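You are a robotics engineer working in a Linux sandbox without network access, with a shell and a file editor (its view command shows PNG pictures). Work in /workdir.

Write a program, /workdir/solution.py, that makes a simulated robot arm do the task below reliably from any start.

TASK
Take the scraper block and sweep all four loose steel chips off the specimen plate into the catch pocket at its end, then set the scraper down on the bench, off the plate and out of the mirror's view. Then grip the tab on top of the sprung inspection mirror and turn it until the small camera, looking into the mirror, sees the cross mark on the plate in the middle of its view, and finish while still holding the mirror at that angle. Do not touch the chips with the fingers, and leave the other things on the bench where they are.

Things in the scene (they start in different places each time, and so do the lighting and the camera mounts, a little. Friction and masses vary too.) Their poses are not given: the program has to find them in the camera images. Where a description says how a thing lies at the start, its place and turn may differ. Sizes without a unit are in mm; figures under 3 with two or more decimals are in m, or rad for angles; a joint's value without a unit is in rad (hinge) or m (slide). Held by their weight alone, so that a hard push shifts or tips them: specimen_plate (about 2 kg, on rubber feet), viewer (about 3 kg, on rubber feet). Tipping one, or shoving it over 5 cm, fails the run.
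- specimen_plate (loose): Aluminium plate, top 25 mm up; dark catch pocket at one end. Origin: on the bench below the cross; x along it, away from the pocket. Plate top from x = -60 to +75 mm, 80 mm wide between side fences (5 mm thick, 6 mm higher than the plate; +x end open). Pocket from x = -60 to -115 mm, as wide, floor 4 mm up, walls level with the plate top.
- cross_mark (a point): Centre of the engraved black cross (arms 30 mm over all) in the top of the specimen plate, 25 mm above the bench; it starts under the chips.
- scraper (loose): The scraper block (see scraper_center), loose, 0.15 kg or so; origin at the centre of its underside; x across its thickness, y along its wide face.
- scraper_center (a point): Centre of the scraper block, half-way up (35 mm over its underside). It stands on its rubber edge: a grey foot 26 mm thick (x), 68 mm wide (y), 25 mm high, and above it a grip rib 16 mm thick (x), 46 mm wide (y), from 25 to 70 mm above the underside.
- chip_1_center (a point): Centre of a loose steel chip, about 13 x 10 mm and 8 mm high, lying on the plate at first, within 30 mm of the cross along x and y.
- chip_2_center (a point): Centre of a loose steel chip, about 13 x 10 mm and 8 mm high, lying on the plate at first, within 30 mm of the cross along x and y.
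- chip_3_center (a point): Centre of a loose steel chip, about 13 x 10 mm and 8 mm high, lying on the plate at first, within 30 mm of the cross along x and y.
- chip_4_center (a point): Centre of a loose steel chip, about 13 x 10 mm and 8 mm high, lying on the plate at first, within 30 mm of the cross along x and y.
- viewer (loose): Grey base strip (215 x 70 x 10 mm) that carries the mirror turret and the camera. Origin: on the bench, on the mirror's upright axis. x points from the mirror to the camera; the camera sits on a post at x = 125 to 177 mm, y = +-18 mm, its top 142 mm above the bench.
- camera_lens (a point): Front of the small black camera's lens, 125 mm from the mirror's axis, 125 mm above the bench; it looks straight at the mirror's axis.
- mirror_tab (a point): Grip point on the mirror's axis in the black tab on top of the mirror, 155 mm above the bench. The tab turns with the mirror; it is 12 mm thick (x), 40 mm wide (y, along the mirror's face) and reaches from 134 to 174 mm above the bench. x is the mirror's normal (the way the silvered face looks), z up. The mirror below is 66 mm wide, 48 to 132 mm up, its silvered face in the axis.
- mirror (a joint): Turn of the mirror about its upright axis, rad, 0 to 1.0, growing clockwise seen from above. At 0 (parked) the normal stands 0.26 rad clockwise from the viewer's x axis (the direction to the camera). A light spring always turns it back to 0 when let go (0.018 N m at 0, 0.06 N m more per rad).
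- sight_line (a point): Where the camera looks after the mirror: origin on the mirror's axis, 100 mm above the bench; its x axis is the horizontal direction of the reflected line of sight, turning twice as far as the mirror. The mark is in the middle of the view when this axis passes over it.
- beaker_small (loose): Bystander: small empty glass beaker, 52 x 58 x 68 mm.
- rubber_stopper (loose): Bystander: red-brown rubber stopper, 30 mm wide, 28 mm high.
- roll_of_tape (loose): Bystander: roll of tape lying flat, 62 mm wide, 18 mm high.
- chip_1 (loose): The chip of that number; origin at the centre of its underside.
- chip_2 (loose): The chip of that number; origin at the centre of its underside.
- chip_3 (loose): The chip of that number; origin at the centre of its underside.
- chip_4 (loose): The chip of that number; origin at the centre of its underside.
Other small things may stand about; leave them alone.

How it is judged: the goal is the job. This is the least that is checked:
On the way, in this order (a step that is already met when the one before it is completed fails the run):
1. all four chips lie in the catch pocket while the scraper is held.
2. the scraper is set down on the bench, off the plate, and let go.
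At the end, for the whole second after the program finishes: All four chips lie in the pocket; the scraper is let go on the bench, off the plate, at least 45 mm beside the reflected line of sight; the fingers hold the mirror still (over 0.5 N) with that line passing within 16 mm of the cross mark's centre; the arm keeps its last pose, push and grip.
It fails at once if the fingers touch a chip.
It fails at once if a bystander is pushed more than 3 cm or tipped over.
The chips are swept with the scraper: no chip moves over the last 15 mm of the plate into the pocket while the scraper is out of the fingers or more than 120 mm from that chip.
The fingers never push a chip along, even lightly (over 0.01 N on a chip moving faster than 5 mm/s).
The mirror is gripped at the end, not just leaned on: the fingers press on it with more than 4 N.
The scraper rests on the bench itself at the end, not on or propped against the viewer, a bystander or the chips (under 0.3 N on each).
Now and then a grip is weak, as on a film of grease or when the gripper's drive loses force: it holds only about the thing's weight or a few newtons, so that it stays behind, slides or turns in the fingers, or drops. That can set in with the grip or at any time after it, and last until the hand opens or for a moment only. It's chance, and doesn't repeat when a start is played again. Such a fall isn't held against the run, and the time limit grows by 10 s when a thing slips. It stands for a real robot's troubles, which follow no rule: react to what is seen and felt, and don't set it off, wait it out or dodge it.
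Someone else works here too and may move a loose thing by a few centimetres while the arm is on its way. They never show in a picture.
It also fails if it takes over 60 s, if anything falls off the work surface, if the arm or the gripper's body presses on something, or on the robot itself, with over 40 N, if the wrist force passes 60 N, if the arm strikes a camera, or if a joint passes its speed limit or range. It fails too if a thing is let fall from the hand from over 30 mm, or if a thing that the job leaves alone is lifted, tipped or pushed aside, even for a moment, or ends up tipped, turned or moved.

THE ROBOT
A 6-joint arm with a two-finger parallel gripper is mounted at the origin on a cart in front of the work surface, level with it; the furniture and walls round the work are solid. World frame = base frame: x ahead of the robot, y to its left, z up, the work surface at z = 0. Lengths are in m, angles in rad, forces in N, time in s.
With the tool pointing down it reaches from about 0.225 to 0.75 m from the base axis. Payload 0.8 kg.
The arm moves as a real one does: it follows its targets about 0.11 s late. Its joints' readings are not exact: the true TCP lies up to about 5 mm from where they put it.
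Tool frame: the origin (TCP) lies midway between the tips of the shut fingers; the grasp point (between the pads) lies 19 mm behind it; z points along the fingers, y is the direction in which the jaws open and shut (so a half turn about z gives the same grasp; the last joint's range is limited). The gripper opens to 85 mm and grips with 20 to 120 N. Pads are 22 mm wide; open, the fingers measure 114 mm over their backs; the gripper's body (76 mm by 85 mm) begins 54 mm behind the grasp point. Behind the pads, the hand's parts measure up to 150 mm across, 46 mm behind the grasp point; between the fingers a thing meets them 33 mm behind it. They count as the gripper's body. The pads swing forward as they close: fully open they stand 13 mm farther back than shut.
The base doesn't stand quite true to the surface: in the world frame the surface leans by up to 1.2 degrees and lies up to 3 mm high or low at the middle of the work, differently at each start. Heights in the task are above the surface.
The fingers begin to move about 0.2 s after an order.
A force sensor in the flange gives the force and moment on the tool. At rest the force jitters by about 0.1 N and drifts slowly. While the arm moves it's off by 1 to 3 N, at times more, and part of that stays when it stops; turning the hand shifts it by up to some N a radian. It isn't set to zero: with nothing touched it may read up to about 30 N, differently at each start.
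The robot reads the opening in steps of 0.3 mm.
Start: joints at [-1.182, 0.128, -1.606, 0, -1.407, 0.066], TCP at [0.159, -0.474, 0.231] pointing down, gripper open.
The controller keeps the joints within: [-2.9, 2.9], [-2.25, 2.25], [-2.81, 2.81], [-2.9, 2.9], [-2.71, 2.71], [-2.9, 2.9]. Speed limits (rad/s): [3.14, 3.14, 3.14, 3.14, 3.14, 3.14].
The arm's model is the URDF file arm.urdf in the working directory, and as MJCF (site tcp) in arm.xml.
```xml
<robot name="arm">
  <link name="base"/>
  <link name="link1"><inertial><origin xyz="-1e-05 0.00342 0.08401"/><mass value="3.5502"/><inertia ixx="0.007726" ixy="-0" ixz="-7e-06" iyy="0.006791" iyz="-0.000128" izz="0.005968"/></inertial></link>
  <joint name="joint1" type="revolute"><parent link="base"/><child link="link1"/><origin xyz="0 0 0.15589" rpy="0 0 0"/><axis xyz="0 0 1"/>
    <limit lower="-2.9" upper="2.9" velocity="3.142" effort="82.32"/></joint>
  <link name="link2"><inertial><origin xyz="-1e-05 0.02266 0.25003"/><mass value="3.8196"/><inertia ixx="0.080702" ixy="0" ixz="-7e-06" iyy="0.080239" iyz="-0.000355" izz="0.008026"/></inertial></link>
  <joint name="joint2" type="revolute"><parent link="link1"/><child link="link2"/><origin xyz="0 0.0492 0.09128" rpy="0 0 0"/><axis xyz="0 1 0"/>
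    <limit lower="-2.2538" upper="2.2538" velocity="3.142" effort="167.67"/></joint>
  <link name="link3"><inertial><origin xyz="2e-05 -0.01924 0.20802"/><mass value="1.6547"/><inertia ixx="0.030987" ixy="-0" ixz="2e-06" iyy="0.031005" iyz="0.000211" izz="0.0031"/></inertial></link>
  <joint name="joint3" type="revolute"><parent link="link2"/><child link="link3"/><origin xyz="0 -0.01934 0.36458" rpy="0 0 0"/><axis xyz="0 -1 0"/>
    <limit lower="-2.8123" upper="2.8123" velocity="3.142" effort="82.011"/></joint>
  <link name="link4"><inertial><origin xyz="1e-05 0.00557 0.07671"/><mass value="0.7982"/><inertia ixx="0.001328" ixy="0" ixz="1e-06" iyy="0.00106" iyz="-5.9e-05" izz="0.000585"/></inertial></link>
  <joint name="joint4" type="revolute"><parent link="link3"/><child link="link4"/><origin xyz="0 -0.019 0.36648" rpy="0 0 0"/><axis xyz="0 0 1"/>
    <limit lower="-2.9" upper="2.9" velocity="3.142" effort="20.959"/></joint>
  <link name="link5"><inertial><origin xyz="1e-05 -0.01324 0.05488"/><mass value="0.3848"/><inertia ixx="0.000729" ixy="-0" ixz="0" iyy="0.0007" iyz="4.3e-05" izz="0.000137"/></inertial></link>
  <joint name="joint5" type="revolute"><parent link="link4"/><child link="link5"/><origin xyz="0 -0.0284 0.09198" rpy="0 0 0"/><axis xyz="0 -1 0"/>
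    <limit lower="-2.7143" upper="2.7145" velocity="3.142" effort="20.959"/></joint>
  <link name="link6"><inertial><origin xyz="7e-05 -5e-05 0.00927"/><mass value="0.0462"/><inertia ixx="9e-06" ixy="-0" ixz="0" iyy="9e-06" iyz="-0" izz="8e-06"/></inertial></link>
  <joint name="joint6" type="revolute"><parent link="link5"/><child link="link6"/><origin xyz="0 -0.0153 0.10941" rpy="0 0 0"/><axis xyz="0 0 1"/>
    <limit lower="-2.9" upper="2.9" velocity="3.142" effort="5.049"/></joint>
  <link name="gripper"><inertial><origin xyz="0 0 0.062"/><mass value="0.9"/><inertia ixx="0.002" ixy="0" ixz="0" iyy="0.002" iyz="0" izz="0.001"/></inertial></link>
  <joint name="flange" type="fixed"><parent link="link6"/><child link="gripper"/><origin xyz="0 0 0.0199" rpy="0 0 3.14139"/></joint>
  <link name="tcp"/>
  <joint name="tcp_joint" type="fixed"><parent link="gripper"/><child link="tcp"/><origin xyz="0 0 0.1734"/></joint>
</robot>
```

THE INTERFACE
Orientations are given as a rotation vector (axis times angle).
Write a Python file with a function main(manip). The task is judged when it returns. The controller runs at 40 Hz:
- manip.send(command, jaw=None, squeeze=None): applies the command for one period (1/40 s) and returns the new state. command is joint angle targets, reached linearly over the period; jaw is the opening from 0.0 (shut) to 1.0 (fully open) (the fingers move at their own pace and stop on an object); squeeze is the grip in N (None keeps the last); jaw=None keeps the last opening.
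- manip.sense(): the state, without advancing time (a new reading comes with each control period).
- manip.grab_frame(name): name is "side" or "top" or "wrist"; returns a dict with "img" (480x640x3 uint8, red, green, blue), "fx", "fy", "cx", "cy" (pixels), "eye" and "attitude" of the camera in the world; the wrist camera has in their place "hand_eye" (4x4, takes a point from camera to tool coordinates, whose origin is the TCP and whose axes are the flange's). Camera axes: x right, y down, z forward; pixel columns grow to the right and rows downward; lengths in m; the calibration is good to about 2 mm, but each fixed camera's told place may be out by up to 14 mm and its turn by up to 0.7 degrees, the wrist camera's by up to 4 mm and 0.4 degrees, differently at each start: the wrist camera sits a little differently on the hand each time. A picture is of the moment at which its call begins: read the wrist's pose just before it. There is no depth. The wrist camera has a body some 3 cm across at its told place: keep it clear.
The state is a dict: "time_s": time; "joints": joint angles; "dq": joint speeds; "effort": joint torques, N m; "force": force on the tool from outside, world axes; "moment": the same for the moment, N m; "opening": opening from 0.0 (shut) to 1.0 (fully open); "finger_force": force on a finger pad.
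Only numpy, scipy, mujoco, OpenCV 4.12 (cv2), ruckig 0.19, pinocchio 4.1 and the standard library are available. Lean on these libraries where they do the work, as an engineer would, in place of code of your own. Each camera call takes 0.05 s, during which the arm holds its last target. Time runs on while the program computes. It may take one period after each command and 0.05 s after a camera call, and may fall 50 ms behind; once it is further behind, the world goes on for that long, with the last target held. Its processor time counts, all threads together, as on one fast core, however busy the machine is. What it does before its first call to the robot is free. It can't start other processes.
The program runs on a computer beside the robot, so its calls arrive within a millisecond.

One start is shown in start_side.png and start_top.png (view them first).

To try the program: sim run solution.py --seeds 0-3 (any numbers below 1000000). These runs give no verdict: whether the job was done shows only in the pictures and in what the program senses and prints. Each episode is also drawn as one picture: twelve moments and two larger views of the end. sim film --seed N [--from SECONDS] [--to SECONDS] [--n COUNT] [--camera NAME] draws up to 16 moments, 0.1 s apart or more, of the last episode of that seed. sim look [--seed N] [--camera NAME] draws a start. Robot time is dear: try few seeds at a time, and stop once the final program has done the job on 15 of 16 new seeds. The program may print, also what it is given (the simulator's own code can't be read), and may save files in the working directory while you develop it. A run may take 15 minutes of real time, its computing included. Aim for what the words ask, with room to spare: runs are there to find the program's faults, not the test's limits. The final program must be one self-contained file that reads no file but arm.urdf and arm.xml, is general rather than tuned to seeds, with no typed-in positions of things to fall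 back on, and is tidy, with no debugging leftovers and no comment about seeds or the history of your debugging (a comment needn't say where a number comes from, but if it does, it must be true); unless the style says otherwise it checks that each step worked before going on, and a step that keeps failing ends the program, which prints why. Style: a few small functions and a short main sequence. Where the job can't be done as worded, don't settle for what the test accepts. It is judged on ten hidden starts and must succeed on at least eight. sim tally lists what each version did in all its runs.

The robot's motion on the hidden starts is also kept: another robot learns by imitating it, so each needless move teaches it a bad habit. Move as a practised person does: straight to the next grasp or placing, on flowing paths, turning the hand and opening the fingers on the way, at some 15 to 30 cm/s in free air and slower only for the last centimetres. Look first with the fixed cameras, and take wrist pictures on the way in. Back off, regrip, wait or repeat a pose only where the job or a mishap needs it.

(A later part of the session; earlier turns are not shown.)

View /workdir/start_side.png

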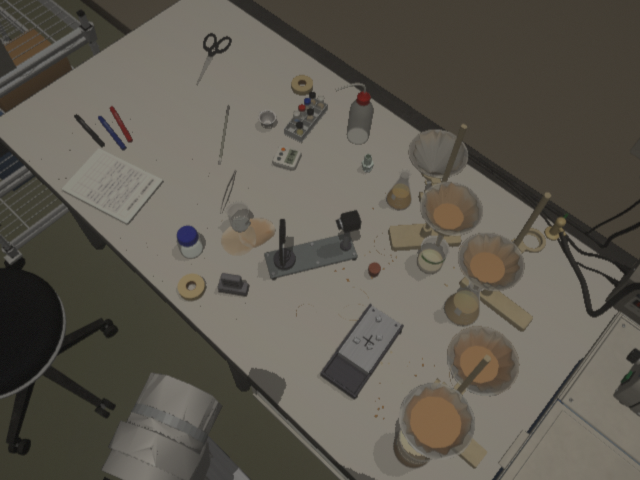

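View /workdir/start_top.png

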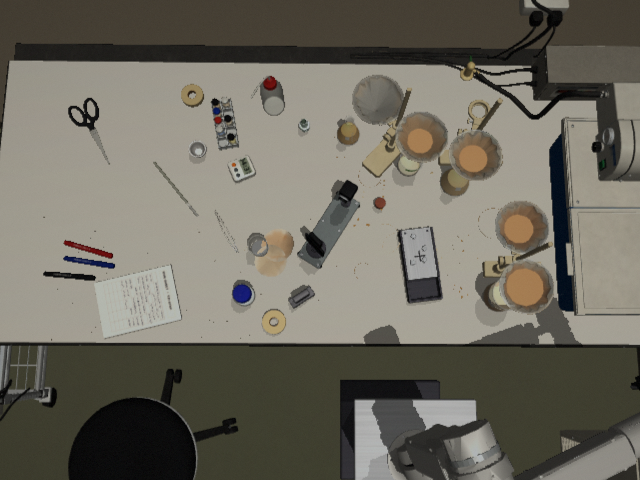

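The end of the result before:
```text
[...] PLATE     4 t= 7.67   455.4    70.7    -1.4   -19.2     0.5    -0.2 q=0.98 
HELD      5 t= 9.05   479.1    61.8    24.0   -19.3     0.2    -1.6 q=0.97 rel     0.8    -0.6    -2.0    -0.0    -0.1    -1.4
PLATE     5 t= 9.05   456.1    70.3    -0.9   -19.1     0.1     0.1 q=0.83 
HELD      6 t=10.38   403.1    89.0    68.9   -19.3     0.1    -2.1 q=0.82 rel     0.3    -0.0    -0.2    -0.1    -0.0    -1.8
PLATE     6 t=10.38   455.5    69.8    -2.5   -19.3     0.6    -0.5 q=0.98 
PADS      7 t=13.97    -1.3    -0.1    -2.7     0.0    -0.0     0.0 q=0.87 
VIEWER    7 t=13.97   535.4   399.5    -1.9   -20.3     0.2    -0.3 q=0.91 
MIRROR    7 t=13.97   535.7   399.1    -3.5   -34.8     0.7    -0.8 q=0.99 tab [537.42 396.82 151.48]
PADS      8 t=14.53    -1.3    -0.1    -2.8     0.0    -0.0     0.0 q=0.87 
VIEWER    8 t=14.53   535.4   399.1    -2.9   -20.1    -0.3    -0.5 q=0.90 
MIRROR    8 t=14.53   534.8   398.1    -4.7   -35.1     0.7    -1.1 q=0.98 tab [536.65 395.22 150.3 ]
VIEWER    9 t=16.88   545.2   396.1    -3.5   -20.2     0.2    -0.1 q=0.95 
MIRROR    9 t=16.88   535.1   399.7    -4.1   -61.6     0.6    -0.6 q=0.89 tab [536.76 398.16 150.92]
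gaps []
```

View /workdir/m.png

View /workdir/p.png

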